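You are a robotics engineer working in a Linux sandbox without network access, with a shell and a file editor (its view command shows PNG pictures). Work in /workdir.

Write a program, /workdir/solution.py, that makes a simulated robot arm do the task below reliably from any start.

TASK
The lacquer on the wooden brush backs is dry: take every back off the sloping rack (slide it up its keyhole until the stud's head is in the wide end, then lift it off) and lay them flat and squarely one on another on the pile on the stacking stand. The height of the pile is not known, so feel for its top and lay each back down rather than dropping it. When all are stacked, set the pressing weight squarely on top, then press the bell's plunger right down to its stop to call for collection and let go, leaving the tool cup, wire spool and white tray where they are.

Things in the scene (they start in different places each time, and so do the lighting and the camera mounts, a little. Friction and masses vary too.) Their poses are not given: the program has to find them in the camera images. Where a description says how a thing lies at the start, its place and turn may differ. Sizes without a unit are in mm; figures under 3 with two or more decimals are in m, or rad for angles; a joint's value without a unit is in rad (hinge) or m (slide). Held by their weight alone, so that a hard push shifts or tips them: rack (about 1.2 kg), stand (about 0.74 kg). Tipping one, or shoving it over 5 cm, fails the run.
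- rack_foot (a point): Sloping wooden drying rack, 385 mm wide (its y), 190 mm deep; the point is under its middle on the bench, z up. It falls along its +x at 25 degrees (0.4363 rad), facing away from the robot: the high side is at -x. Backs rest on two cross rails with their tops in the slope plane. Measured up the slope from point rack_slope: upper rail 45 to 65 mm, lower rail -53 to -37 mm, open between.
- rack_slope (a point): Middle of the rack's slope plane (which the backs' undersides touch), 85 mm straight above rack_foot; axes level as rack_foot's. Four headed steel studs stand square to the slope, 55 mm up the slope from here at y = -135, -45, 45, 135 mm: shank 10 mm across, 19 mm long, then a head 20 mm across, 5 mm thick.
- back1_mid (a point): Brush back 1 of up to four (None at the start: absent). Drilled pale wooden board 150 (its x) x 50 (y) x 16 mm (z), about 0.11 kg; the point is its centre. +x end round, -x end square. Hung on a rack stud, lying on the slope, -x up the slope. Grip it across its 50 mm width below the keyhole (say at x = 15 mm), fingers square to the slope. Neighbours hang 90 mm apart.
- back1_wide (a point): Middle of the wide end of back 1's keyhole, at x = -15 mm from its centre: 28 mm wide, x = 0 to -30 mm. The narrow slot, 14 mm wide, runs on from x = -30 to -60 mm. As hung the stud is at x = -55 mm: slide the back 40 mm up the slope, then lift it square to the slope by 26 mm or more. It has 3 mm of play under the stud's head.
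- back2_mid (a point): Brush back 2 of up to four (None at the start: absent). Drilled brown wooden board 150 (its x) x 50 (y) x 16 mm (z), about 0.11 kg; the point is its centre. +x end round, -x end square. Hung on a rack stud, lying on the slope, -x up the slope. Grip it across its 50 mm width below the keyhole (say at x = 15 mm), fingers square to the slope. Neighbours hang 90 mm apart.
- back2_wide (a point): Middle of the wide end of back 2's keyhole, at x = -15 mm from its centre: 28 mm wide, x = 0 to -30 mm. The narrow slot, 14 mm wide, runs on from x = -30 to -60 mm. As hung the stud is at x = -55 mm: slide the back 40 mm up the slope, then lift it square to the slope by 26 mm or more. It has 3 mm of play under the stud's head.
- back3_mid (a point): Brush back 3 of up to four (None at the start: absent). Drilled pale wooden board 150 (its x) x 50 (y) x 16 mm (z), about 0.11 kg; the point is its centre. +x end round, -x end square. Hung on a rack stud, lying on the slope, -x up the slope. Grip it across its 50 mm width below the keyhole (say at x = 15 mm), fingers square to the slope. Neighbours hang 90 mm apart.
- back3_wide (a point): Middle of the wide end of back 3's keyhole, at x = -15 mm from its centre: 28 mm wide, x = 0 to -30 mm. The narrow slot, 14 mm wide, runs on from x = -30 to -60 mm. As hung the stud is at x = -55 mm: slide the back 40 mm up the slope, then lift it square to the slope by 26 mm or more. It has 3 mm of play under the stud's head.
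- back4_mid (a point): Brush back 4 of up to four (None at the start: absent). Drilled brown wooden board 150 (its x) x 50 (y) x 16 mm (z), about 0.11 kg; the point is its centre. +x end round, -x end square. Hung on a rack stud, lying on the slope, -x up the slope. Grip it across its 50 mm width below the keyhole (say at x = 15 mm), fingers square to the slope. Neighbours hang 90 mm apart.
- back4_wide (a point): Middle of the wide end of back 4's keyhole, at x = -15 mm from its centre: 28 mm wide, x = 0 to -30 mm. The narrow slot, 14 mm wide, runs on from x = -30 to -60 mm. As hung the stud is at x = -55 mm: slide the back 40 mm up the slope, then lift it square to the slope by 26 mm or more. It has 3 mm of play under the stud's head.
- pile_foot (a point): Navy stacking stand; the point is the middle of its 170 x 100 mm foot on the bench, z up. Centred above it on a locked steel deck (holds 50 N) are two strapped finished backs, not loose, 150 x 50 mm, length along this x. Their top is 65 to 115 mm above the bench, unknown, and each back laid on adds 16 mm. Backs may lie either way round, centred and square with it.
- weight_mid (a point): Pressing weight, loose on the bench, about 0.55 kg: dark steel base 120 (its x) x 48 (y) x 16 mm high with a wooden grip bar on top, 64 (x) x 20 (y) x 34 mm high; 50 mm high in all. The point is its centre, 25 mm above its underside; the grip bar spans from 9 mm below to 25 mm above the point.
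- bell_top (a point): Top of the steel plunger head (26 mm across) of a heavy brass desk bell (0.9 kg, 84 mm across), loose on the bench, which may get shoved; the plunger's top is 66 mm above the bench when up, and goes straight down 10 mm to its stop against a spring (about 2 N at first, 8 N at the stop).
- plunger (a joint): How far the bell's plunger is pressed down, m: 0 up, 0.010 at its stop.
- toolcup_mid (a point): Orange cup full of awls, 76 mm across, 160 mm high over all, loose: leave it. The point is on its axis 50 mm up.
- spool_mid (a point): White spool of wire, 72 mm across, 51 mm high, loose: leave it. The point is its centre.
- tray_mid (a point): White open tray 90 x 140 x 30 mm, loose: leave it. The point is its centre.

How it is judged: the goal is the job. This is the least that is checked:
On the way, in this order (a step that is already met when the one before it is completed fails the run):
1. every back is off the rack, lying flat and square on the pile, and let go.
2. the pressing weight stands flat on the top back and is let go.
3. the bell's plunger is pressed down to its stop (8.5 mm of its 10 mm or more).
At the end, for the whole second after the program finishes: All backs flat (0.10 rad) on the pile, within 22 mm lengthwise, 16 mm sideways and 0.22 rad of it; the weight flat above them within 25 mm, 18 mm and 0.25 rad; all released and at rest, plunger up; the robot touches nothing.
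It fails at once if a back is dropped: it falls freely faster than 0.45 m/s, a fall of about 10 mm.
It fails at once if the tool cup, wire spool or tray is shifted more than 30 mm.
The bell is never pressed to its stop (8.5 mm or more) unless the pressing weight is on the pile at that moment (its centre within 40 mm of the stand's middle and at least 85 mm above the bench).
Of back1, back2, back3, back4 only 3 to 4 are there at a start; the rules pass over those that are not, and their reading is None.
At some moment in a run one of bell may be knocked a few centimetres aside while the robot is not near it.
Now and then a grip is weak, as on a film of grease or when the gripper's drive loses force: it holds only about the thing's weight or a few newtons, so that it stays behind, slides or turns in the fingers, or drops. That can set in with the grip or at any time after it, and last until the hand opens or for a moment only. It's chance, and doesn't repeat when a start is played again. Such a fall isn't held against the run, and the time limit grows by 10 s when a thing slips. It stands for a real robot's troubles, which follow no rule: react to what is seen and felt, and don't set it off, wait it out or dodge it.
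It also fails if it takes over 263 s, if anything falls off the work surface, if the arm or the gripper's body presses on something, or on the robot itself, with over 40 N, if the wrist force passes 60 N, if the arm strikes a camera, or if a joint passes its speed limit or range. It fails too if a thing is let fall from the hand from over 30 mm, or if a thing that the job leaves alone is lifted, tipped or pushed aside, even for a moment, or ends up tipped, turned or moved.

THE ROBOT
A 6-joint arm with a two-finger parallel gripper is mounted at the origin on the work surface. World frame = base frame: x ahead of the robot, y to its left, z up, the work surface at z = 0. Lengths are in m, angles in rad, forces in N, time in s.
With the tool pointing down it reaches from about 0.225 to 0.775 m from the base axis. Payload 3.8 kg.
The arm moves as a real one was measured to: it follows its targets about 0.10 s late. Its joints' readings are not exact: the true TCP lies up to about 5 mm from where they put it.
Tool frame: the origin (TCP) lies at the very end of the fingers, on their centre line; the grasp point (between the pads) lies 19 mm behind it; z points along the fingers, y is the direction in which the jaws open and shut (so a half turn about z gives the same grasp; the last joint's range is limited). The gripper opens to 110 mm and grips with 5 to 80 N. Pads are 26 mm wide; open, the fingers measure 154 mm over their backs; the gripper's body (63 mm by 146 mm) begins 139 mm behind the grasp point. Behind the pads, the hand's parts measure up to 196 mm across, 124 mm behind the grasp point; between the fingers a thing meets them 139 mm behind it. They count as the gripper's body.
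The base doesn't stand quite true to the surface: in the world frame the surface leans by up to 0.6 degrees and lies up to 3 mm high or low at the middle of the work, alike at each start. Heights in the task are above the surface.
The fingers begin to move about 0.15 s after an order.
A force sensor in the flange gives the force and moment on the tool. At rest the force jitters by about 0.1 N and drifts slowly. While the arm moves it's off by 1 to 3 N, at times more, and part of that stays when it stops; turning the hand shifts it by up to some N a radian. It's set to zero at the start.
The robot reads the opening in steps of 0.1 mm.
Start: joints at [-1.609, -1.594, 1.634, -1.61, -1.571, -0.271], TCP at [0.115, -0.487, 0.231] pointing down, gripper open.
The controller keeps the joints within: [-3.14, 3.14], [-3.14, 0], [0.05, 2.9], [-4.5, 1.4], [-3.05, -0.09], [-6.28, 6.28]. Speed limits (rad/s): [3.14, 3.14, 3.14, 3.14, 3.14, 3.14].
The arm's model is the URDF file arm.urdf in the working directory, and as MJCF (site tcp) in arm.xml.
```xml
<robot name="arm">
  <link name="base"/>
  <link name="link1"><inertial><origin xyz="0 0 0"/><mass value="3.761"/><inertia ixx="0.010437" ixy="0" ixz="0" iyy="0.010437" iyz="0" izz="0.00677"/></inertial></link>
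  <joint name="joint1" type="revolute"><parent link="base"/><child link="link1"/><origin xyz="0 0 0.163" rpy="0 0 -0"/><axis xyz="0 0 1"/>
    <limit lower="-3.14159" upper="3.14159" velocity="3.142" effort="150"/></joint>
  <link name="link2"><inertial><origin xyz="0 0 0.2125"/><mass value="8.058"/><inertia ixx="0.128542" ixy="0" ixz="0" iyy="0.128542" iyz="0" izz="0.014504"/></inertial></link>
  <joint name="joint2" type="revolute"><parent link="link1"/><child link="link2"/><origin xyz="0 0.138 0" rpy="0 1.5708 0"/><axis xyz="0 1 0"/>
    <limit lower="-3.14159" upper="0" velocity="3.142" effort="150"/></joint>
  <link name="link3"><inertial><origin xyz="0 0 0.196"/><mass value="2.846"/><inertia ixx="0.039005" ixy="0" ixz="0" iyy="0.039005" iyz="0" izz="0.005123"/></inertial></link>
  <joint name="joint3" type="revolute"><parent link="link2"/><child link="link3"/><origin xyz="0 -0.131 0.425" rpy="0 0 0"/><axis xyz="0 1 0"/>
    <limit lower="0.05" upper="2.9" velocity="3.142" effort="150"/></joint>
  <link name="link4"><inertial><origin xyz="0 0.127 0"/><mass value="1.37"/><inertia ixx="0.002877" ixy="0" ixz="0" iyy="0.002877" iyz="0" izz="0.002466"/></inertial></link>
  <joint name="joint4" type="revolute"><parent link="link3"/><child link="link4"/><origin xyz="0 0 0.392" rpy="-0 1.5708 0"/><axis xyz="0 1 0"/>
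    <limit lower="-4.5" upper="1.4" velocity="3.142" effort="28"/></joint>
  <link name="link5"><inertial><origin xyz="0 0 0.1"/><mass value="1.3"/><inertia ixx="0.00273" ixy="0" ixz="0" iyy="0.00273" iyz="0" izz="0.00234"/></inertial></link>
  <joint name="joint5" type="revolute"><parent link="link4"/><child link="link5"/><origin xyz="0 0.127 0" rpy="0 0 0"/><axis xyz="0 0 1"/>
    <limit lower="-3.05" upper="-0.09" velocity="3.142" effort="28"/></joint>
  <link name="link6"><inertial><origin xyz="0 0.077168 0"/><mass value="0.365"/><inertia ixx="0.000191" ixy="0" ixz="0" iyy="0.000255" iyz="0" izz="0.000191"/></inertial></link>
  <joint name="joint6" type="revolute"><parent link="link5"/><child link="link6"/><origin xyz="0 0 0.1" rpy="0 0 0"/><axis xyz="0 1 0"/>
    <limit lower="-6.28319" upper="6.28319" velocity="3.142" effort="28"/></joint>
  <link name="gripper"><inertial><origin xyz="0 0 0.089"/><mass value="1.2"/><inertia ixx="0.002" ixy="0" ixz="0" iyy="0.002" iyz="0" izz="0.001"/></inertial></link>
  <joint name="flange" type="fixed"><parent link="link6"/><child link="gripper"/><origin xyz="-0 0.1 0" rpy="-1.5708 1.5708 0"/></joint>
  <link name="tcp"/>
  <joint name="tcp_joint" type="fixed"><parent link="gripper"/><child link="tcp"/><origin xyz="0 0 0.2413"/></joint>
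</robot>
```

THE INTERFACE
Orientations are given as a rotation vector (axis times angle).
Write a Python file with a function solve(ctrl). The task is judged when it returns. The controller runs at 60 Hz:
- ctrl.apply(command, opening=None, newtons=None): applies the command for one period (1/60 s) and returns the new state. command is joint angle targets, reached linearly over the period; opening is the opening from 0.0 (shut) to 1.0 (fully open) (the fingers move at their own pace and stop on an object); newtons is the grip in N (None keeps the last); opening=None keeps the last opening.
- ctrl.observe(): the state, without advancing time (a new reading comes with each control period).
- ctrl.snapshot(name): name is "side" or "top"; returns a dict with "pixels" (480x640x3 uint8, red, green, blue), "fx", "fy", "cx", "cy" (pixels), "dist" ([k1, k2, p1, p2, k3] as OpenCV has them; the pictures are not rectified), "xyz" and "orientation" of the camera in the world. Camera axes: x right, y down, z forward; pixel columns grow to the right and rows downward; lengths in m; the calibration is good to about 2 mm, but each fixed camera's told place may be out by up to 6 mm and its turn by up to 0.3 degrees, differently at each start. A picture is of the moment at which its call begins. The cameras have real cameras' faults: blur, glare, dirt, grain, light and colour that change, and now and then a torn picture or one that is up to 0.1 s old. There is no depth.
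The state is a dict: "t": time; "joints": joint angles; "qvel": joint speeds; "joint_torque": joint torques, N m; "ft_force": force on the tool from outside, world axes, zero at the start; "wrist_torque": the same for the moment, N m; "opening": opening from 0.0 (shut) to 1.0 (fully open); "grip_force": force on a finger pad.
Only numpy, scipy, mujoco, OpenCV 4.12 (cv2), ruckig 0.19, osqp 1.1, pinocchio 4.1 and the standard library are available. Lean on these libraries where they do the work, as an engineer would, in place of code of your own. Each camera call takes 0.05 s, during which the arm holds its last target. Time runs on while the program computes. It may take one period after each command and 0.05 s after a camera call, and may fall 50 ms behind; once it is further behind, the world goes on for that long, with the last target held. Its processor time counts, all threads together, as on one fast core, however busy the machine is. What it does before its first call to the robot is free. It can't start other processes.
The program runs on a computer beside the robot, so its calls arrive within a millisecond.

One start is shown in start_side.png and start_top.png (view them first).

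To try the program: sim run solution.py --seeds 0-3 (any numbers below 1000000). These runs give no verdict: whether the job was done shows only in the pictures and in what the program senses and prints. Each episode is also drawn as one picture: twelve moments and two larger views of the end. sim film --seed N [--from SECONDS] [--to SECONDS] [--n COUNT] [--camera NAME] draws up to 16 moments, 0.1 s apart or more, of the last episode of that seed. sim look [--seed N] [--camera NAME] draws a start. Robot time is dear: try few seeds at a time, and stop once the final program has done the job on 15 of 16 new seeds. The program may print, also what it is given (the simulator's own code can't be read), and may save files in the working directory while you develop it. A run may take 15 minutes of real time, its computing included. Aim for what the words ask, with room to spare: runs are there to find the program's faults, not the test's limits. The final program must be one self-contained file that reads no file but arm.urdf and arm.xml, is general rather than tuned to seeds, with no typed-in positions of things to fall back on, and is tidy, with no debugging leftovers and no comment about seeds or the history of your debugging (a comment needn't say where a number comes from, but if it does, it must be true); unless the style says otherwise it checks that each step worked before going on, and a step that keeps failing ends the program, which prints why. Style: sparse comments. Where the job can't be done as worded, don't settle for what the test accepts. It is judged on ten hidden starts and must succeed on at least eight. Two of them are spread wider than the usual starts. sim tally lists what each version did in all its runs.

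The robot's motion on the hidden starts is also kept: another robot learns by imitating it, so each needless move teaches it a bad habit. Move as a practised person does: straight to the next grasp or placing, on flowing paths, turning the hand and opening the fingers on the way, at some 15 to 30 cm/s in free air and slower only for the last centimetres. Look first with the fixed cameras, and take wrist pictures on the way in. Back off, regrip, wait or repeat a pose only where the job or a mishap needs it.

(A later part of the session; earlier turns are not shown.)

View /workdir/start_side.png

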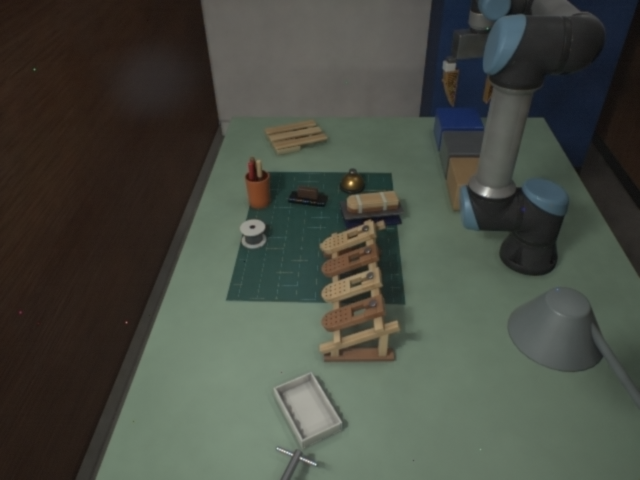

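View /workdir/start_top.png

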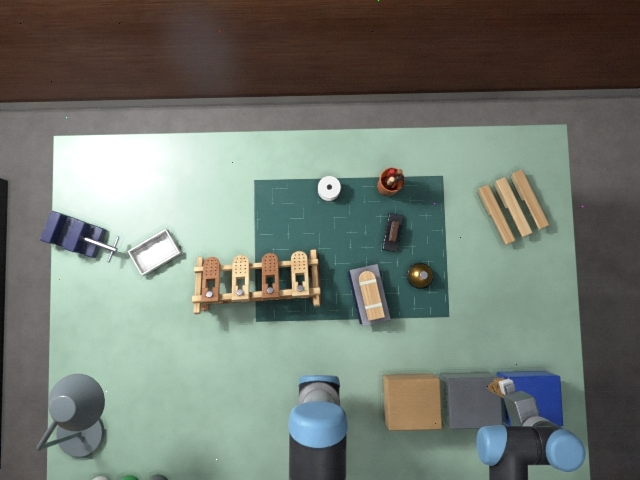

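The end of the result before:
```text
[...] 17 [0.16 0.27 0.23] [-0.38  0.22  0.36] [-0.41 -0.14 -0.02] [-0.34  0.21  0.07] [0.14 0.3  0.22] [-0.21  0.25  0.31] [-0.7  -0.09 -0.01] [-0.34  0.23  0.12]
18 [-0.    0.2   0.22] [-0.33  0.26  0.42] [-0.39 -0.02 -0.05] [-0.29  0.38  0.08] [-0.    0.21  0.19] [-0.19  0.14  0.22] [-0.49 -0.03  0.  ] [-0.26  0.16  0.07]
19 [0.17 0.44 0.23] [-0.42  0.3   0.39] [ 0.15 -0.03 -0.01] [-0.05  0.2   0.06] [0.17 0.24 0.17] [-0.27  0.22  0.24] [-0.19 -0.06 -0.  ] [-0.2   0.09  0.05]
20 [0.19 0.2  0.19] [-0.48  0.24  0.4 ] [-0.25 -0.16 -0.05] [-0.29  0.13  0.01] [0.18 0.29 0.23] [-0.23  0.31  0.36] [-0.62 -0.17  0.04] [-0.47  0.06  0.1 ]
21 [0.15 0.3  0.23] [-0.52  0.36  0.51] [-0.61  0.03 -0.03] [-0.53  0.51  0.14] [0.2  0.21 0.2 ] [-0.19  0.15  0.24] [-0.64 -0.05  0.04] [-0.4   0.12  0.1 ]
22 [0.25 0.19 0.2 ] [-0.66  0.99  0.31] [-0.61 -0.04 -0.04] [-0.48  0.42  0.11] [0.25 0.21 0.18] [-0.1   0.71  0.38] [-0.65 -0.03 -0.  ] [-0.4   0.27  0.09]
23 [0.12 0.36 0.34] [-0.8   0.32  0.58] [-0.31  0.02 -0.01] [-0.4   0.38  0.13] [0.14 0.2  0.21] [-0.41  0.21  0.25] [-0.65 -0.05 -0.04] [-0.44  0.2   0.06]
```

```bash
cd /workdir; python3 - <<'E'
s=open('dev/vision.py').read()
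def rep(a,b):
    global s
    assert a in s,a
    s=s.replace(a,b)
rep('''UP = np.array([0.0, 0.0, 1.0])
''','''UP = np.array([0.0, 0.0, 1.0])

# Hues are weights on a View's channels; the sum is positive on the colour meant.
WOOD, YELLOW, DARK = (0, 8, 0), (0, -12, 17), (-4, -4, -8)
''')
rep('spots that are wood or brass coloured','spots of known hue')
rep("self.spots = np.zeros((0, 3))","self.spots = {}")
rep('''    def paint(self, xs, ys, z):
        self.spots = np.r_[self.spots, [[x, y, z] for x in xs for y in ys]]
''','''    def paint(self, spots, hue=WOOD):
        self.spots[hue] = np.r_[self.spots.get(hue, np.zeros((0, 3))), spots]
''')
rep('''        self.spots = np.r_[self.spots, transform(T, part.spots)]
''','''        for hue, spots in part.spots.items():
            self.paint(transform(T, spots), hue)
''')
rep('''class Shape:''','''def patch(xs, ys, z):
    return np.array([[x, y, z] for x in xs for y in ys])


class Shape:''')
import re
s=re.sub(r'(shape|frame)\.paint\((.*)\)\n',r'\1.paint(patch(\2))\n',s)
rep('''    return shape.paint(patch(np.linspace(-0.025''','''    shape.paint(patch((-0.052, -0.045, 0.045, 0.052), (-0.014, 0, 0.014), 0.016), DARK)
    return shape.paint(patch(np.linspace(-0.025''')
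rep('''    shape.spots = np.c_[arc(0, 0, 0.028, count=16), np.full(16, 0.036)]
    return shape
''','''    dome = np.c_[arc(0, 0, 0.028, count=16), np.full(16, 0.034)]
    return shape.paint(dome).paint(dome, YELLOW)
''')
rep("for y in (-0.18, 0.18):\n        frame.prism(rectangle(-0.095, 0.085, y - 0.008, y + 0.008), -0.028, -0.012)",
    "for y in (-0.178, 0.178):\n        feet.prism(rectangle(-0.08, 0.08, y - 0.011, y + 0.011), 0, 0.012)\n        frame.prism(rectangle(-0.095, 0.09, y - 0.008, y + 0.008), -0.028, -0.012)")
rep("    frame = Shape()\n","    feet, frame = Shape(), Shape()\n")
rep("return Shape().add(frame, SLOPE_FRAME)","return feet.add(frame, SLOPE_FRAME)")
rep('''    def warmth(self, points):
        """Near 1 on wood or brass, near -1 on the green bench and mat."""
        return np.tanh(sample(self.image, self.project(points)[None])[0, :, 1] / 0.12)
''','''    def tint(self, points, hue, screens):
        """For each point in sight, near 1 if it has the hue and near -1 if not."""
        tints = np.tanh(sample(self.image, self.project(points)[None])[0] @ hue)
        return tints[~hidden(points, self.eye, screens)]
''')
a=s.index('def likeness');b=s.index('def outside')
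s=s[:a]+'''def likeness(shape, T, views, screens=()):
    """How well edges and colours bear the pose out, up to 1."""
    edges = [np.zeros(10)]
    for view in views:
        mask = view.visible(shape, T, screens)
        if mask.any():
            _, offset, clarity = view.edges(transform(T, shape.points[mask]),
                                            shape.axes[mask, 0] @ T[:3, :3].T, 1)
            edges.append(clarity * np.exp(-0.5 * offset ** 2))
    screens = shape.boxes_at(T) + list(screens)
    tints = [np.concatenate([[0.0]] + [view.tint(transform(T, spots), hue, screens) for view in views])
             for hue, spots in shape.spots.items()]
    return 0.8 * np.concatenate(edges).mean() + 0.2 * min(t.mean() for t in tints)


def candidates(shape, view, height, level, yaws, count, allowed=None):
    """Best matches over the arm's reach for the shape's plan at `level`, lying at `height`."""
    cell = 0.005
    x, y = np.meshgrid(np.arange(0.1, 0.9, cell), np.arange(-0.65, 0.65, cell), indexing="ij")
    grid = np.stack([x, y, np.full_like(x, height + level)], -1)
    plan = sample(view.image, view.project(grid))
    gx, gy = (cv2.Sobel(plan, -1, *order, scale=1 / 8) for order in ((0, 1), (1, 0)))
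    xx, yy, xy = (np.einsum("ijk,ijk->ij", a, b) for a, b in ((gx, gx), (gy, gy), (gx, gy)))
    features = [cv2.GaussianBlur(f / (xx + yy + 0.05 ** 2), (0, 0), 0.5) for f in (xx - yy, 2 * xy)]
    features += [np.tanh(plan @ np.float32(hue)) for hue in shape.spots]
    tops = (shape.axes[:, 1, 2] > 0) & (np.abs(shape.points[:, 2] - level) < 0.045)
    tops &= ~hidden(shape.points, 10 * UP, shape.boxes)
    normals = np.arctan2(shape.axes[tops, 2, 1], shape.axes[tops, 2, 0])
    radius = int(np.linalg.norm(shape.points[:, :2], axis=1).max() / cell) + 2
    best, best_yaw = np.full(x.shape, -1, np.float32), np.zeros(x.shape)
    for yaw in yaws:
        terms = [(shape.points[tops], f(2 * (normals + yaw))) for f in (np.cos, np.sin)]
        terms += [(spots, 0.2 / len(shape.spots)) for spots in shape.spots.values()]
        turn, score = pose(yaw=yaw), 0
        for feature, (points, gain) in zip(features, terms):
            kernel = np.zeros((2 * radius + 1, 2 * radius + 1), np.float32)
            cells = np.rint(transform(turn, points)[:, :2] / cell).astype(int) + radius
            np.add.at(kernel, tuple(cells.T), gain / len(points))
            score = score + cv2.filter2D(feature, -1, kernel)
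        best_yaw[score > best] = yaw
        best = np.maximum(best, score)
    peaks = (best == cv2.dilate(best, np.ones((7, 7)))) & (x > 0.17) & (np.hypot(x, y) < 0.82)
    if allowed:
        peaks[peaks] = allowed(grid[peaks])
    order = np.argsort(-best[peaks])[:count]
    return [pose(px, py, height, yaw) for px, py, yaw in np.c_[x[peaks], y[peaks], best_yaw[peaks]][order]]


'''+s[b:]
s+='''

def best_shift(shape, T, view, span=11):
    """The whole-pixel shift of the view that lays the shape on its edges and colour."""
    mask = view.visible(shape, T, ())
    points = transform(T, shape.points[mask])
    uv = view.project(points)
    normal = unit(view.project(points + 0.001 * shape.axes[mask, 0] @ T[:3, :3].T) - uv)[:, ::-1] * [1, -1]
    shifts = np.mgrid[-span:span + 1, -span:span + 1].reshape(2, -1).T[:, None]
    ahead, behind = (sample(view.image, uv + shifts + s * normal) for s in (0.5, -0.5))
    across = np.linalg.norm(ahead - behind, axis=2)
    tint = np.tanh(sample(view.image, view.project(transform(T, shape.spots[WOOD])) + shifts) @ WOOD)
    return shifts[np.argmax((across / (across + 0.08)).mean(1) + 0.2 * tint.mean(1)), 0]
'''
open('dev/vision.py','w').write(s)
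E
cat > dev/scene.py <<'E'


class Scene:
    """Where things are, as the cameras have it, with the bench at z = 0."""

    def __init__(self, ctrl):
        self.ctrl = ctrl
        self.shifts = {"top": np.zeros(2), "side": np.zeros(2)}
        self.rack = self.pile = self.weight = self.bell = None
        self.slots = []
        self.laid = 0

    def look(self, count=1):
        shots = [[self.ctrl.snapshot(name) for name in self.shifts] for _ in range(count)]
        return [View(group, shift) for group, shift in zip(zip(*shots), self.shifts.values())]

    def hung(self, slot):
        return self.rack @ SLOPE_FRAME @ pose(y=STUD_Y[slot])

    def pile_top(self):
        return self.pile @ pose(z=self.laid * BACK_THICK)

    def screens(self):
        stack = Shape().block(BACK_CORE, 0, self.laid * BACK_THICK)
        return RACK.boxes_at(self.rack) + PILE.boxes_at(self.pile) + stack.boxes_at(self.pile)

    def open_bench(self):
        return outside((self.rack, 0.10, 0.20), (self.pile, 0.09, 0.055))

    def survey(self):
        views = self.look(3)
        self.find_rack(views)
        self.find_pile(views)
        self.find_weight(views)
        self.find_bell(views)

    def find_rack(self, views):
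        top, side = views
        shape = FULL_RACK
        guesses = candidates(shape, top, 0, 0.095, np.arange(-0.72, 0.73, 0.06), 2)
        _, self.rack = best_fit(shape, guesses, [top], PLANAR)
        told = [view.centre for view in views]
        side.centre = side.centre + best_shift(shape, self.rack, side)
        self.pres = [likeness(BACK, self.hung(slot), views) for slot in range(4)]  # DEV
        self.slots = [slot for slot in range(4) if likeness(BACK, self.hung(slot), views) > 0.28]
        shape = rack_shape(self.slots)
        fits = [fit(shape, self.rack, [view], PLANAR, reaches=(1.5, 1, 1)) for view in views]
        # Each camera is off by some mm: settle between them and make both agree on the rack.
        middle = SLOPE_FRAME[:3, 3]
        pixels = [view.project(transform(T, middle)) for view, T in zip(views, fits)]
        places = []
        for view, centre, pixel in zip(views, told, pixels):
            view.centre = centre
            ray = view.axes @ np.r_[(pixel - centre) / view.focal, 1]
            places.append(view.eye + ray * (middle[2] - view.eye[2]) / ray[2])
        x, y, _ = places[0] + (places[1] - places[0]) * [0.55, 0.35, 0]
        self.rack = pose(x, y, 0, (heading(fits[0]) + heading(fits[1])) / 2)
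        for name, view, pixel in zip(self.shifts, views, pixels):
            shift = pixel - view.project(transform(self.rack, middle))
            view.centre = view.centre + shift
            self.shifts[name] = self.shifts[name] + shift
        print("rack", np.round(self.pres, 2), ((places[1] - places[0])[:2] * 1000).round(1), round(heading(fits[1]) - heading(fits[0]), 3), round(likeness(shape, self.rack, views), 2), end=" ")  # DEV
        if len(self.slots) < 3 or likeness(shape, self.rack, views) < SEEN:
            raise Failure("cannot make out the rack with three or four backs")

    def find_pile(self, views):
        top = views[0]
        spots = candidates(PILE, top, 0.09, -0.012, np.arange(-1.5, 1.6, 0.1), 2, outside((self.rack, 0.11, 0.21)))
        _, T = best_fit(PILE, spots, [top], PLANAR)
        guesses = [along_ray(T, top, height) for height in np.arange(0.062, 0.12, 0.004)]
        guess = max(guesses, key=lambda G: likeness(PILE, G, views[1:]))
        score, self.pile = best_fit(PILE, [guess, guess @ pose(yaw=np.pi)], views, LEVEL)
        print("pile %.2f z %.4f yaw %.2f" % (score, self.pile[2, 3], heading(self.pile)), end=" ")  # DEV
        if score < SEEN:
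            raise Failure("cannot make out the stacking stand")

    def find_on_bench(self, name, shape, level, yaws, motions, views, screens):
        guesses = candidates(shape, views[0], 0, level, yaws, 3, self.open_bench())
        score, T = best_fit(shape, guesses, views, motions, self.screens() + list(screens))
        print(name, np.round([best_fit(shape, [g], views, motions, self.screens() + list(screens))[0] for g in guesses], 2), T[:2, 3].round(3), end=" ")  # DEV
        if score < SEEN:
            raise Failure(f"cannot make out the {name}")
        return T

    def find_weight(self, views, screens=()):
        self.weight = self.find_on_bench("weight", WEIGHT, 0.02, np.arange(0, np.pi, 0.16), PLANAR, views, screens)

    def find_bell(self, views, screens=()):
        self.bell = self.find_on_bench("bell", BELL, 0.012, [0.0], SLIDING, views, screens)
E
sed -i 's/^PILE, WEIGHT, BELL = .*/&\nRACK, FULL_RACK = rack_shape(()), rack_shape(range(4))/; s/^WOOD, YELLOW.*/&\nSEEN = 0.22  # least likeness that counts as seeing a thing/' dev/vision.py
cat > dev/ts.py <<'E'
import sys,time
from common import load
exec(open('dev/vision.py').read()+open('dev/scene.py').read())
class C:
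    def __init__(s,d): s.d={k:iter(d[k]) for k in('top','side')}
    def snapshot(s,n): return next(s.d[n])
for s in range(24):
    sc=Scene(C(load(s)));t=time.process_time();print(s,end=' ')
    try: sc.survey()
    except Failure as e: print('FAIL',e)
    print('%.1fs'%(time.process_time()-t))
E
OMP_NUM_THREADS=1 python3 dev/ts.py
```

```text
0 rack [0.44 0.44 0.44 0.44] [-5.9  5.3] 0.019 0.43 pile 0.55 z 0.0956 yaw -0.19 weight [ 0.05 -0.07 -0.04] [ 0.508 -0.274] FAIL cannot make out the weight
0.9s
1 rack [0.47 0.46 0.47 0.06] [  0.  -11.1] 0.011 0.46 pile 0.56 z 0.0857 yaw -0.11 weight [ 0.06 -0.08  0.02] [ 0.547 -0.416] FAIL cannot make out the weight
0.9s
2 rack [0.49 0.48 0.51 0.5 ] [1.4 8.8] 0.008 0.47 pile 0.54 z 0.1033 yaw 0.00 weight [ 0.11 -0.06 -0.04] [ 0.45  -0.319] FAIL cannot make out the weight
0.8s
3 rack [0.53 0.53 0.56 0.51] [-0.3  4.2] 0.01 0.51 pile 0.56 z 0.0850 yaw -0.10 weight [0.07 0.03 0.06] [ 0.628 -0.285] FAIL cannot make out the weight
0.8s
4 rack [0.51 0.47 0.53 0.51] [5.  7.8] 0.008 0.48 pile 0.58 z 0.0966 yaw 0.22 weight [ 0.1  -0.04 -0.09] [ 0.495 -0.437] FAIL cannot make out the weight
0.8s
5 rack [ 0.36  0.44 -0.06  0.42] [3.3 3.3] 0.011 0.39 pile 0.40 z 0.0670 yaw -0.12 weight [ 0.04 -0.12 -0.07] [ 0.537 -0.4  ] FAIL cannot make out the weight
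0.8s
6 rack [0.19 0.49 0.5  0.48] [3.9 8.9] 0.006 0.47 pile 0.54 z 0.0814 yaw -0.19 weight [ 0.06 -0.05 -0.09] [ 0.51  -0.378] FAIL cannot make out the weight
0.8s
7 rack [0.45 0.53 0.42 0.51] [3.2 4.7] 0.005 0.47 pile 0.47 z 0.0632 yaw -0.16 weight [ 0.1  -0.13 -0.01] [ 0.468 -0.444] FAIL cannot make out the weight
0.8s
8 rack [0.51 0.47 0.52 0.49] [-4.4 -6.7] 0.009 0.47 pile 0.54 z 0.0860 yaw -0.17 weight [ 0.11 -0.08 -0.06] [ 0.518 -0.405] FAIL cannot make out the weight
0.8s
9 rack [0.37 0.42 0.4  0.45] [-5.7 16. ] 0.016 0.41 pile 0.46 z 0.1064 yaw 0.24 weight [ 0.06 -0.09 -0.1 ] [ 0.538 -0.392] FAIL cannot make out the weight
0.8s
10 rack [0.47 0.45 0.47 0.44] [-1.1 11.3] 0.012 0.45 pile 0.55 z 0.0835 yaw 0.17 weight [ 0.01 -0.12 -0.08] [ 0.407 -0.394] FAIL cannot make out the weight
0.8s
11 rack [0.34 0.43 0.37 0.43] [16.5 -1.3] 0.008 0.35 pile 0.35 z 0.0923 yaw -0.15 weight [ 0.04 -0.11 -0.12] [ 0.426 -0.442] FAIL cannot make out the weight
0.8s
12 rack [0.51 0.47 0.51 0.49] [ 1.3 -0.7] 0.013 0.47 pile 0.57 z 0.1113 yaw 0.22 weight [ 0.06 -0.07 -0.01] [ 0.6   -0.282] FAIL cannot make out the weight
0.8s
13 rack [0.44 0.43 0.49 0.45] [-8.3 -2.6] 0.019 0.45 pile 0.57 z 0.0914 yaw 0.24 weight [ 0.1  -0.12 -0.07] [ 0.606 -0.38 ] FAIL cannot make out the weight
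0.8s
14 rack [0.48 0.52 0.51 0.52] [ 6.7 -5.1] 0.002 0.49 pile 0.55 z 0.0911 yaw 0.20 weight [ 0.17 -0.   -0.11] [ 0.409 -0.454] FAIL cannot make out the weight
0.8s
15 rack [0.53 0.51 0.52 0.11] [-2.5  3.2] 0.007 0.5 pile 0.55 z 0.1110 yaw -0.01 weight [ 0.11 -0.07 -0.05] [ 0.397 -0.368] FAIL cannot make out the weight
0.8s
16 rack [0.51 0.5  0.51 0.51] [ 9.9 -0.4] 0.007 0.46 pile 0.58 z 0.0901 yaw 0.03 weight [ 0.11 -0.05 -0.03] [ 0.545 -0.36 ] FAIL cannot make out the weight
0.8s
17 rack [0.47 0.44 0.45 0.44] [  9.  -11.2] 0.005 0.44 pile 0.55 z 0.0986 yaw -0.01 weight [ 0.07 -0.1  -0.09] [ 0.317 -0.395] FAIL cannot make out the weight
0.8s
18 rack [0.45 0.47 0.39 0.46] [-0.5  9. ] 0.01 0.42 pile 0.52 z 0.1014 yaw 0.06 weight [ 0.08 -0.11 -0.14] [ 0.654 -0.29 ] FAIL cannot make out the weight
0.8s
19 rack [0.55 0.06 0.51 0.49] [ 4.5 -5.6] -0.003 0.49 pile 0.60 z 0.1015 yaw -0.20 weight [ 0.12 -0.09 -0.11] [ 0.529 -0.455] FAIL cannot make out the weight
0.8s
20 rack [0.18 0.49 0.49 0.48] [8.7 2.7] 0.005 0.46 pile 0.55 z 0.0946 yaw 0.06 weight [ 0.15 -0.01 -0.12] [ 0.372 -0.431] FAIL cannot make out the weight
0.9s
21 rack [0.17 0.53 0.52 0.53] [-11.3  -1.1] 0.01 0.51 pile 0.56 z 0.0861 yaw 0.08 weight [ 0.08 -0.   -0.1 ] [ 0.436 -0.306] FAIL cannot make out the weight
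0.8s
22 rack [0.49 0.53 0.48 0.05] [-2.4  3.9] 0.008 0.49 pile 0.53 z 0.0748 yaw -0.16 weight [ 0.12 -0.11 -0.08] [ 0.604 -0.345] FAIL cannot make out the weight
0.8s
23 rack [0.51 0.52 0.49 0.47] [-2.   5.4] 0.016 0.5 pile 0.57 z 0.0933 yaw 0.07 weight [ 0.07 -0.05 -0.05] [ 0.576 -0.241] FAIL cannot make out the weight
0.8s
```

```bash
cd /workdir; python3 - <<'E'
s=open('dev/vision.py').read()
s=s.replace('''[0, 1, -1]]))
''','''[0, 1, -1]]))
        self.image[..., 0] -= self.image[120:360, 160:480, 0].mean()
''')
open('dev/vision.py','w').write(s)
s=open('dev/scene.py').read()
a=s.index("        guesses = [along_ray");b=s.index('        print("pile')
s=s[:a]+'''        _, T = best_fit(PILE, [T, T @ pose(yaw=np.pi)], [top], PLANAR)
        guesses = [along_ray(T, top, height) for height in np.linspace(0.068, 0.112, 5)]
        score, self.pile = best_fit(PILE, guesses, views, LEVEL)
'''+s[b:]
s=s.replace("(heading(fits[0]) + heading(fits[1])) / 2","0.7 * heading(fits[0]) + 0.3 * heading(fits[1])")
open('dev/scene.py','w').write(s)
E
OMP_NUM_THREADS=1 python3 dev/ts.py | cut -d']' -f3-
cat > dev/arm.py <<'E'


# ---------------------------------------------------------------- the arm

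class Arm:
    def __init__(self, ctrl):
        self.model = mujoco.MjModel.from_xml_path("arm.xml")
        self.data = mujoco.MjData(self.model)
        self.ctrl = ctrl
        self.states = [ctrl.observe()]
        self.joints = np.array(self.states[0]["joints"])
        self.target = self.forward(self.joints)
        self.width, self.newtons = STROKE, 20.0

    def forward(self, joints):
        self.data.qpos[:] = joints
        mujoco.mj_kinematics(self.model, self.data)
        T = np.eye(4)
        T[:3, :3], T[:3, 3] = self.data.site_xmat[0].reshape(3, 3), self.data.site_xpos[0]
        return T

    def inverse(self, T):
        joints, J = self.joints.copy(), np.zeros((6, 6))
        for _ in range(30):
            now = self.forward(joints)
            error = np.r_[T[:3, 3] - now[:3, 3], turn_between(now, T)]
            if np.abs(error).max() < 1e-5:
                low, high = self.model.jnt_range.T
                if np.all((joints > low + 0.02) & (joints < high - 0.02)):
                    return joints
                break
            mujoco.mj_comPos(self.model, self.data)
            mujoco.mj_jacSite(self.model, self.data, J[:3], J[3:], 0)
            step = np.linalg.solve(J, error)
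            joints += step / max(1.0, np.abs(step).max() / 0.4)
        raise Failure(f"{T[:3, 3].round(3)} is out of reach")

    def actual(self):
        return self.forward(self.states[-1]["joints"])

    def gap(self):
        return self.states[-1]["opening"] * STROKE

    def reading(self, key, count=3, age=0):
        return np.mean([s[key] for s in self.states[-count - age:][:count]], 0)

    def tick(self, T=None):
        if T is not None:
            self.joints, self.target = self.inverse(T), T
        self.states.append(self.ctrl.apply(self.joints, self.width / STROKE, self.newtons))

    def wait(self, seconds):
        for _ in range(round(seconds / DT)):
            self.tick()

    def path(self, legs, blend=0.3):
        """Poses, one a period, along (pose, speed) legs with the ends and corners smoothed."""
        start = last = self.target
        times, knots = [0.0], [np.zeros(6)]
        for T, speed in legs:
            span = max(np.linalg.norm(T[:3, 3] - last[:3, 3]) / speed,
                       np.linalg.norm(turn_between(last, T)) / TURN_SPEED, DT)
            times.append(times[-1] + span)
            knots.append(np.r_[T[:3, 3] - start[:3, 3], turn_between(start, T)])
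            last = T
        window = np.hanning(round(blend / DT) + 2)[1:-1]
        t = np.arange(2 - len(window), times[-1] / DT + len(window)) * DT
        track = [np.convolve(np.interp(t, times, k), window / window.sum(), "valid") for k in np.transpose(knots)]
        return (moved(start, row[:3], row[3:]) for row in np.transpose(track))

    def move(self, *legs, blend=0.4):
        for T in self.path(legs, blend):
            self.tick(T)
E
cat > dev/exp.py <<'E'
TURN_SPEED=1.2
import pickle
def solve(ctrl):
    arm=Arm(ctrl); sc=Scene(ctrl); sc.survey(); print(ctrl.observe()['t'])
    marks=[]
    def mark(n): marks.append((len(arm.states),n))
    DOWN=pose(pitch=np.pi)
    try:
      for slot in sc.slots:
        B=sc.hung(slot); G=lambda x,z,y=0: B@pose(x,y,z)@DOWN
        arm.width=.078
        arm.move((moved(arm.target,[0,0,.03]),.2),(moved(G(.04,.07),[0,0,.04]),.28),(G(.04,.012),.12))
        mark('touch'); n=B[:3,2]; f0=arm.reading('ft_force',10)
        for T in arm.path([(G(.04,-.012),.015)],.15):
            arm.tick(T)
            if (arm.reading('ft_force',2)-f0)@n>4: break
        z=relative(B,arm.actual())[2,3]; print('slot',slot,'rail z %.1f'%(z*1e3))
        mark('up'); arm.move((G(.04,z+.004),.06),(G(.012,z+.004),.1),blend=.15); arm.wait(.2)
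        mark('close'); arm.newtons=10
        for w in np.arange(.078,.040,-.05*DT): arm.width=w; arm.tick()
        arm.wait(.3); mark('firm'); arm.newtons=40; arm.width=0; arm.wait(.4)
        mark('slide'); arm.move((G(.012-.04,z+.005),.06),blend=.2)
        mark('lift'); f0=arm.reading('ft_force',10)
        for T in arm.path([(G(.012-.04,z+.04),.04)],.2):
            arm.tick(T)
            if (arm.reading('ft_force',2)-f0)@n<-7: raise Failure('snag')
        P=sc.pile_top()
        if P[0,0]<0: P=P@pose(yaw=np.pi)
        Q=lambda z: P@pose(.012,0,z+.004)@DOWN
        mark('carry'); a=arm.target.copy(); a[2,3]=max(a[2,3]+.03,P[2,3]+.05); arm.move((a,.2),(Q(.05),.25),(Q(.012),.12))
        mark('lay'); f0=arm.reading('ft_force',10)
        for T in arm.path([(Q(-.02),.015)],.15):
            arm.tick(T)
            if (arm.reading('ft_force',2)-f0)[2]>4: break
        print('pile z %.1f'%((arm.actual()-Q(0))[2,3]*1e3))
        mark('hit'); arm.move((arm.actual(),.05),blend=.05); arm.wait(.3); mark('open'); arm.width=.078; arm.wait(.4); sc.laid+=1; mark('go')
    except Failure as e: print(e)
    for s in arm.states: s['T']=arm.forward(s['joints'])
    pickle.dump((arm.states,marks),open('/workdir/dev/exp.pkl','wb'))
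E
cat dev/vision.py dev/scene.py dev/arm.py dev/exp.py > dev/e1.py; sim run dev/e1.py --seeds 3
cat > dev/plot.py <<'E'
import pickle,sys,cv2,numpy as np
st,marks=pickle.load(open(sys.argv[1],'rb'))[:2]
t=np.array([s['t'] for s in st]);t0,t1=float(sys.argv[2]),float(sys.argv[3]);m=(t>=t0)&(t<=t1)
F=np.array([s['ft_force']@s['T'][:3,:3] for s in st]);M=np.array([s['wrist_torque']@s['T'][:3,:3] for s in st])
g=np.array([np.cross(s['T'][:3,2],[0,0,-2.6])@s['T'][:3,:3] for s in st])
rows=[('F tool',F),('M tool',M-g),('gap/grip',np.array([[s['opening']*110,s['grip_force']] for s in st])),('z',np.array([[s['T'][2,3]*1e3] for s in st]))]
W,H=1700,260;im=np.full((H*4,W,3),255,np.uint8);X=lambda t:((t-t0)/(t1-t0)*(W-60)+55)
for r,(n,a) in enumerate(rows):
    lo,hi=a[m].min(),a[m].max();Y=lambda v:r*H+H-10-(v-lo)/(hi-lo)*(H-25)
    for v in np.linspace(lo,hi,6): cv2.line(im,(55,int(Y(v))),(W,int(Y(v))),(225,)*3);cv2.putText(im,'%.2f'%v,(0,int(Y(v))),0,.4,(0,0,0))
    for c in range(a.shape[1]): cv2.polylines(im,[np.c_[X(t[m]),Y(a[m,c])].astype(np.int32)],False,[(0,0,255),(0,150,0),(255,0,0)][c])
    cv2.putText(im,n,(60,r*H+40),0,.5,(0,0,0))
for k,(i,n) in enumerate(marks):
    x=int(X(t[min(i,len(t)-1)]));cv2.line(im,(x,0),(x,4*H),(160,)*3);cv2.putText(im,n,(x,12+12*(k%2)),0,.45,(0,0,0))
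for s in range(int(t0)+1,int(t1)+1): cv2.putText(im,str(s),(int(X(s)),4*H-2),0,.4,(0,0,0))
cv2.imwrite('dev/p.png',im)
E
python3 dev/plot.py dev/exp.pkl 4 24
```

View /workdir/dev/p.png

```text
 0.019 0.43 pile 0.55 z 0.0955 yaw -0.19 weight [0.41 0.07 0.22] [ 0.508 -0.274] bell [ 0.53  0.23 -0.09] [ 0.383 -0.329] 0.9s
 0.011 0.46 pile 0.56 z 0.0858 yaw -0.11 weight [ 0.37  0.06 -0.01] [ 0.547 -0.416] bell [ 0.5  -0.   -0.01] [ 0.376 -0.244] 0.8s
 0.008 0.47 pile 0.55 z 0.1114 yaw 0.00 weight [ 0.47 -0.04  0.06] [ 0.45  -0.319] bell [0.52 0.25 0.09] [ 0.552 -0.434] 0.8s
 0.01 0.52 pile 0.56 z 0.0849 yaw -0.10 weight [0.45 0.03 0.15] [ 0.628 -0.285] bell [0.48 0.25 0.04] [ 0.487 -0.341] 0.8s
 0.008 0.48 pile 0.58 z 0.0968 yaw 0.22 weight [0.47 0.14 0.  ] [ 0.495 -0.437] bell [0.55 0.07 0.34] [ 0.604 -0.347] 0.8s
 0.011 0.39 pile 0.40 z 0.0672 yaw -0.12 weight [0.35 0.14 0.09] [ 0.537 -0.4  ] bell [0.49 0.23 0.1 ] [ 0.384 -0.26 ] 0.8s
 0.006 0.47 pile 0.54 z 0.0811 yaw -0.19 weight [0.43 0.21 0.06] [ 0.51  -0.378] bell [ 0.43  0.21 -0.09] [ 0.647 -0.299] 0.8s
 0.005 0.47 pile 0.49 z 0.0962 yaw -0.17 weight [0.47 0.19 0.1 ] [ 0.468 -0.444] bell [0.47 0.1  0.08] [ 0.648 -0.317] 0.8s
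 0.009 0.47 pile 0.54 z 0.0861 yaw -0.18 weight [ 0.45 -0.02  0.2 ] [ 0.518 -0.405] bell [0.55 0.24 0.14] [ 0.327 -0.338] 0.8s
 0.016 0.41 pile 0.46 z 0.1062 yaw 0.24 weight [0.43 0.22 0.06] [ 0.538 -0.392] bell [ 0.48 -0.05 -0.1 ] [ 0.366 -0.317] 0.8s
 0.012 0.45 pile 0.55 z 0.0833 yaw 0.17 weight [0.32 0.   0.1 ] [ 0.407 -0.394] bell [0.52 0.05 0.17] [ 0.509 -0.269] 0.8s
 0.008 0.35 pile 0.35 z 0.0919 yaw -0.15 weight [0.35 0.13 0.04] [ 0.426 -0.441] bell [0.08 0.37 0.19] [ 0.548 -0.442] 0.8s
 0.013 0.47 pile 0.57 z 0.1112 yaw 0.22 weight [ 0.32  0.13 -0.01] [ 0.6   -0.282] bell [ 0.49  0.15 -0.07] [ 0.556 -0.454] 0.8s
 0.019 0.45 pile 0.57 z 0.0903 yaw 0.24 weight [0.47 0.16 0.1 ] [ 0.606 -0.38 ] bell [0.5  0.23 0.03] [ 0.458 -0.345] 0.8s
 0.002 0.49 pile 0.55 z 0.0906 yaw 0.20 weight [ 0.52 -0.01  0.01] [ 0.409 -0.454] bell [0.48 0.19 0.06] [ 0.52  -0.419] 0.8s
 0.007 0.5 pile 0.55 z 0.1110 yaw -0.01 weight [0.47 0.05 0.08] [ 0.397 -0.368] bell [0.55 0.16 0.08] [ 0.527 -0.328] 0.9s
 0.007 0.47 pile 0.58 z 0.0901 yaw 0.03 weight [0.36 0.13 0.23] [ 0.545 -0.359] bell [0.57 0.03 0.07] [ 0.39  -0.319] 0.9s
 0.005 0.44 pile 0.55 z 0.0987 yaw -0.02 weight [ 0.43  0.08 -0.06] [ 0.317 -0.395] bell [0.52 0.27 0.02] [ 0.538 -0.466] 0.9s
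 0.01 0.42 pile 0.52 z 0.1020 yaw 0.06 weight [ 0.44  0.05 -0.03] [ 0.654 -0.29 ] bell [ 0.49  0.19 -0.11] [ 0.424 -0.365] 0.9s
 -0.003 0.49 pile 0.60 z 0.1015 yaw -0.20 weight [0.34 0.12 0.1 ] [ 0.529 -0.455] bell [0.59 0.22 0.  ] [ 0.338 -0.3  ] 0.8s
 0.006 0.46 pile 0.55 z 0.0947 yaw 0.06 weight [ 0.45 -0.01 -0.05] [ 0.372 -0.431] bell [0.49 0.22 0.09] [ 0.616 -0.376] 0.8s
 0.01 0.51 pile 0.56 z 0.0859 yaw 0.08 weight [0.44 0.   0.14] [ 0.436 -0.306] bell [0.5  0.05 0.2 ] [ 0.516 -0.38 ] 0.8s
 0.008 0.49 pile 0.53 z 0.0749 yaw -0.16 weight [ 0.5  -0.05  0.2 ] [ 0.604 -0.345] bell [0.24 0.04 0.34] [ 0.412 -0.316] 0.8s
 0.016 0.5 pile 0.57 z 0.0935 yaw 0.07 weight [0.43 0.01 0.25] [ 0.576 -0.241] bell [0.47 0.06 0.2 ] [ 0.447 -0.262] 0.8s
seed 3: ran (51.78 s, 0.85 s of it while the program computed)
  peaks (forces smoothed over 0.04 s; joint_speed as a share of its limit): {'wrist_N': 14.73, 'joint_speed': 0.36}
  printed:
    rack [0.53 0.53 0.56 0.51] [-0.3  4.2] 0.01 0.52 pile 0.56 z 0.0849 yaw -0.10 weight [0.45 0.03 0.15] [ 0.628 -0.285] bell [0.48 0.25 0.04] [ 0.487 -0.341] 1.075
    slot 0 rail z 0.5
    pile z -2.1
    slot 1 rail z -0.0
    pile z -2.1
    slot 2 rail z -0.7
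    pile z -2.2
    slot 3 rail z -1.0
    pile z -2.2
seed 3 drawn, picture: /workdir/pics/film_27_3.png
1 run
```

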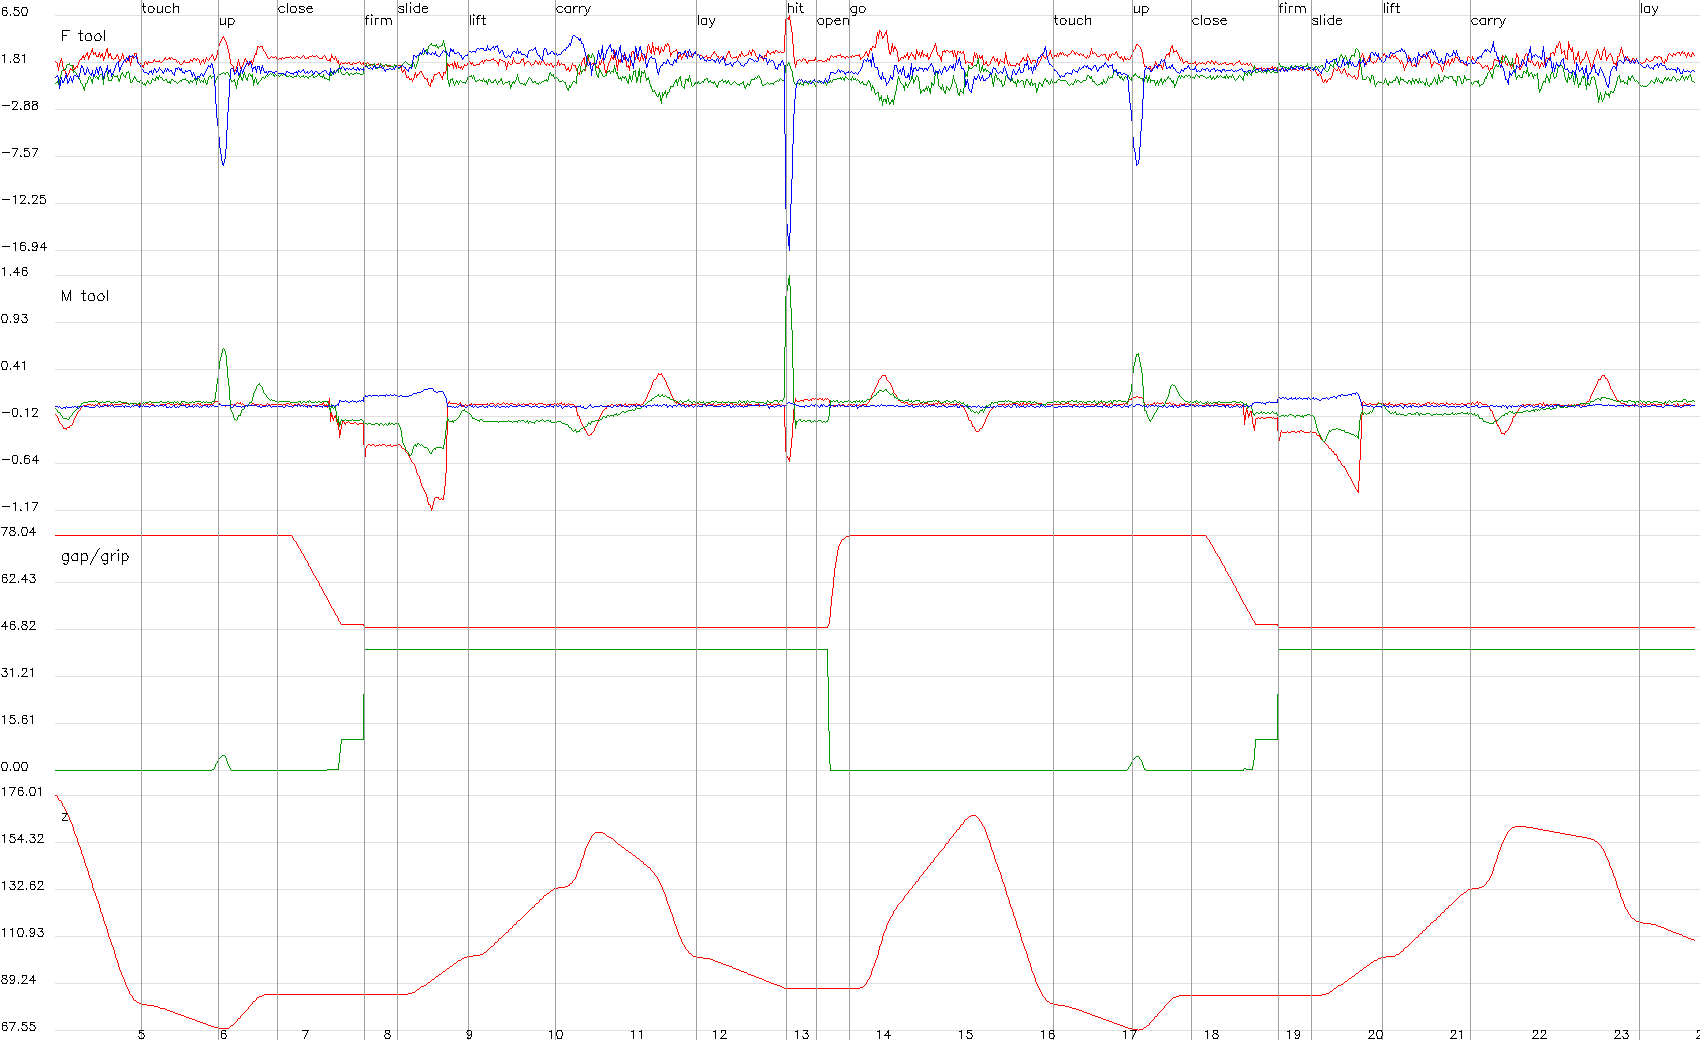

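View /workdir/pics/film_27_3.png

```bash
cd /workdir; cat > dev/dump.py <<'E'
import pickle,sys,numpy as np
np.set_printoptions(precision=2,suppress=True,linewidth=200)
st,marks=pickle.load(open(sys.argv[1],'rb'))[:2]
for s in st[::int(sys.argv[4]) if len(sys.argv)>4 else 1]:
    if float(sys.argv[2])<=s['t']<=float(sys.argv[3]):
        R=s['T'][:3,:3];print('%.2f'%s['t'],s['ft_force']@R,(s['wrist_torque']-np.cross(R[:,2],[0,0,-2.6]))@R,'%.1f %.1f'%(s['opening']*110,s['grip_force']),s['T'][:3,3]*1e3)
E
python3 dev/dump.py dev/exp.pkl 7.35 7.8;echo; python3 dev/dump.py dev/exp.pkl 12.95 13.3
```

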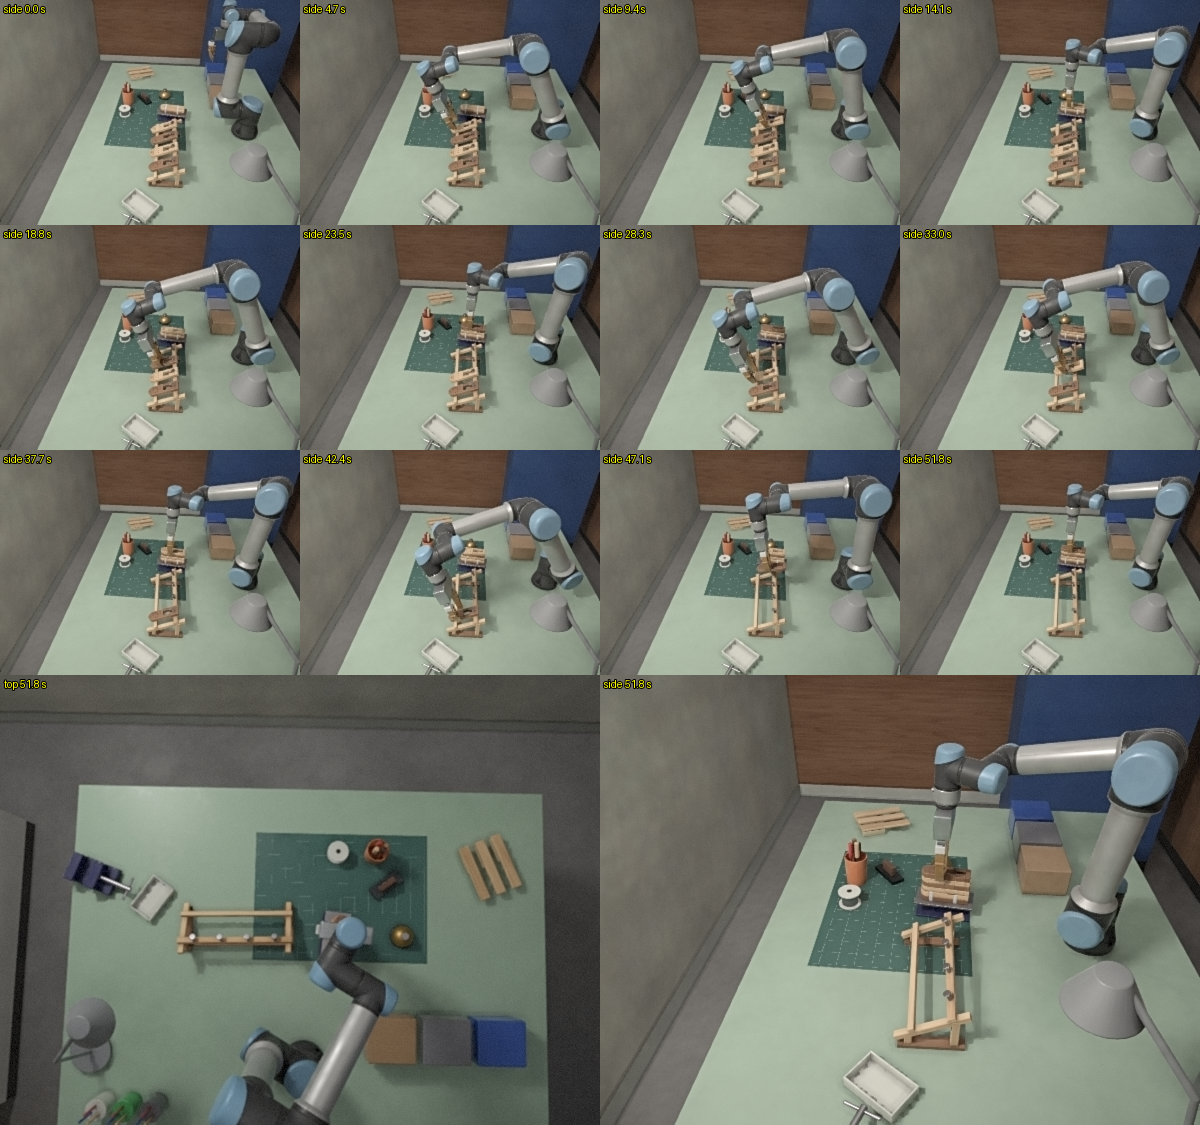

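```text
7.36 [1.85 0.84 1.13] [-0.17 -0.08 -0.01] 55.0 0.3 [488.6  105.74  83.97]
7.38 [2.57 0.42 0.73] [-0.08  0.01  0.  ] 54.1 0.1 [488.62 105.76  83.97]
7.39 [2.12 0.83 0.6 ] [-0.16 -0.03  0.  ] 53.3 0.2 [488.6  105.76  83.96]
7.41 [2.01 0.82 0.92] [-0.12 -0.03 -0.01] 52.5 0.2 [488.62 105.76  83.97]
7.42 [2.32 0.65 0.72] [-0.11 -0.01  0.  ] 51.6 0.2 [488.61 105.76  83.97]
7.44 [1.78 1.09 0.97] [-0.22 -0.19  0.01] 50.9 0.3 [488.62 105.76  83.96]
7.46 [2.01 0.79 1.13] [-0.17 -0.13  0.  ] 50.0 0.3 [488.64 105.78  83.97]
7.47 [1.39 1.42 1.13] [-0.36 -0.23  0.06] 49.2 4.2 [488.64 105.75  83.95]
7.49 [1.8  0.65 1.18] [-0.24 -0.16  0.05] 48.4 10.2 [488.66 105.79  83.95]
7.51 [1.69 0.56 1.4 ] [-0.18 -0.16  0.05] 48.4 10.0 [488.65 105.79  83.96]
7.53 [1.65 0.59 1.16] [-0.2  -0.17  0.05] 48.4 10.0 [488.65 105.78  83.96]
7.54 [1.74 0.68 0.93] [-0.21 -0.16  0.06] 48.4 10.0 [488.65 105.78  83.95]
7.56 [1.71 0.73 1.14] [-0.19 -0.17  0.05] 48.4 10.0 [488.65 105.79  83.96]
7.58 [1.71 0.71 1.1 ] [-0.18 -0.17  0.03] 48.4 10.0 [488.66 105.79  83.96]
7.59 [1.78 0.45 1.16] [-0.2  -0.17  0.04] 48.4 10.0 [488.66 105.78  83.96]
7.61 [1.57 0.69 1.08] [-0.2  -0.17  0.04] 48.4 10.0 [488.65 105.78  83.95]
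7.62 [1.51 0.55 1.16] [-0.2  -0.16  0.06] 48.4 10.0 [488.65 105.79  83.96]
7.64 [1.78 0.59 1.28] [-0.21 -0.17  0.05] 48.4 10.0 [488.64 105.77  83.95]
7.66 [1.62 0.64 1.05] [-0.19 -0.17  0.04] 48.4 10.0 [488.65 105.79  83.96]
7.67 [1.66 0.77 0.99] [-0.2  -0.17  0.04] 48.4 10.0 [488.65 105.78  83.95]
7.69 [1.76 0.66 1.28] [-0.21 -0.17  0.05] 48.4 10.0 [488.65 105.78  83.96]
7.71 [1.84 0.71 0.95] [-0.2  -0.17  0.06] 48.4 10.0 [488.66 105.79  83.96]
7.72 [1.8  0.59 1.12] [-0.2  -0.16  0.05] 48.4 10.0 [488.65 105.79  83.96]
7.74 [1.56 0.57 1.09] [-0.2  -0.16  0.05] 48.4 10.0 [488.66 105.79  83.95]
7.76 [1.73 0.64 0.96] [-0.2  -0.18  0.05] 48.4 10.0 [488.66 105.79  83.96]
7.78 [1.37 1.83 1.32] [-0.68 -0.23  0.14] 47.4 39.9 [488.65 105.83  83.96]
7.79 [1.46 1.68 1.38] [-0.48 -0.21  0.1 ] 47.4 39.9 [488.66 105.87  83.96]

12.96 [  6.5    1.62 -16.94] [-0.62  1.46  0.04] 47.4 39.9 [ 446.82 -105.8    86.62]
12.97 [  5.68   1.29 -13.64] [-0.53  1.22  0.02] 47.4 39.9 [ 446.87 -105.83   86.67]
12.99 [ 4.55  0.79 -8.65] [-0.31  0.73  0.02] 47.4 39.9 [ 446.86 -105.8    86.74]
13.01 [ 2.69 -0.03 -4.14] [-0.08  0.12  0.01] 47.4 39.9 [ 446.8  -105.77   86.77]
13.03 [ 1.3  -0.4  -1.18] [ 0.07 -0.26  0.02] 47.4 39.9 [ 446.78 -105.76   86.81]
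13.04 [ 1.78 -0.31 -0.56] [ 0.06 -0.18  0.  ] 47.4 39.9 [ 446.75 -105.74   86.82]
13.06 [ 1.92 -0.31 -0.09] [ 0.04 -0.17  0.  ] 47.4 39.9 [ 446.71 -105.74   86.81]
13.07 [ 2.05 -0.48  0.06] [ 0.05 -0.16 -0.01] 47.4 39.9 [ 446.67 -105.71   86.82]
13.09 [ 1.93 -0.19 -0.05] [ 0.05 -0.15 -0.02] 47.4 39.9 [ 446.66 -105.72   86.83]
13.11 [ 1.88 -0.46  0.02] [ 0.05 -0.18 -0.01] 47.4 39.9 [ 446.65 -105.71   86.84]
13.12 [ 2.13 -0.53 -0.2 ] [ 0.05 -0.17 -0.01] 47.4 39.9 [ 446.64 -105.7    86.84]
13.14 [ 2.02 -0.18 -0.1 ] [ 0.07 -0.17 -0.02] 47.4 39.9 [ 446.65 -105.7    86.85]
13.16 [ 2.05 -0.26 -0.05] [ 0.07 -0.18 -0.01] 47.4 39.9 [ 446.63 -105.71   86.85]
13.18 [ 1.71 -0.19 -0.24] [ 0.07 -0.17 -0.01] 47.4 39.9 [ 446.61 -105.7    86.84]
13.19 [ 1.98 -0.44 -0.11] [ 0.06 -0.17 -0.01] 47.4 39.9 [ 446.6  -105.69   86.84]
13.21 [ 2.   -0.07 -0.37] [ 0.07 -0.17 -0.  ] 47.4 39.9 [ 446.6  -105.68   86.84]
13.22 [ 1.92 -0.21 -0.33] [ 0.06 -0.19  0.01] 47.4 39.9 [ 446.59 -105.69   86.84]
13.24 [ 1.98 -0.25 -0.1 ] [ 0.08 -0.17  0.  ] 47.4 39.9 [ 446.6  -105.68   86.84]
13.26 [ 1.99 -0.38  0.08] [ 0.07 -0.17 -0.01] 47.4 39.9 [ 446.59 -105.68   86.84]
13.28 [ 2.22 -0.6  -0.18] [ 0.08 -0.18  0.01] 47.4 39.9 [ 446.6  -105.67   86.84]
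13.29 [ 1.85 -0.33 -0.17] [ 0.07 -0.18 -0.  ] 47.4 39.9 [ 446.6  -105.69   86.84]
```

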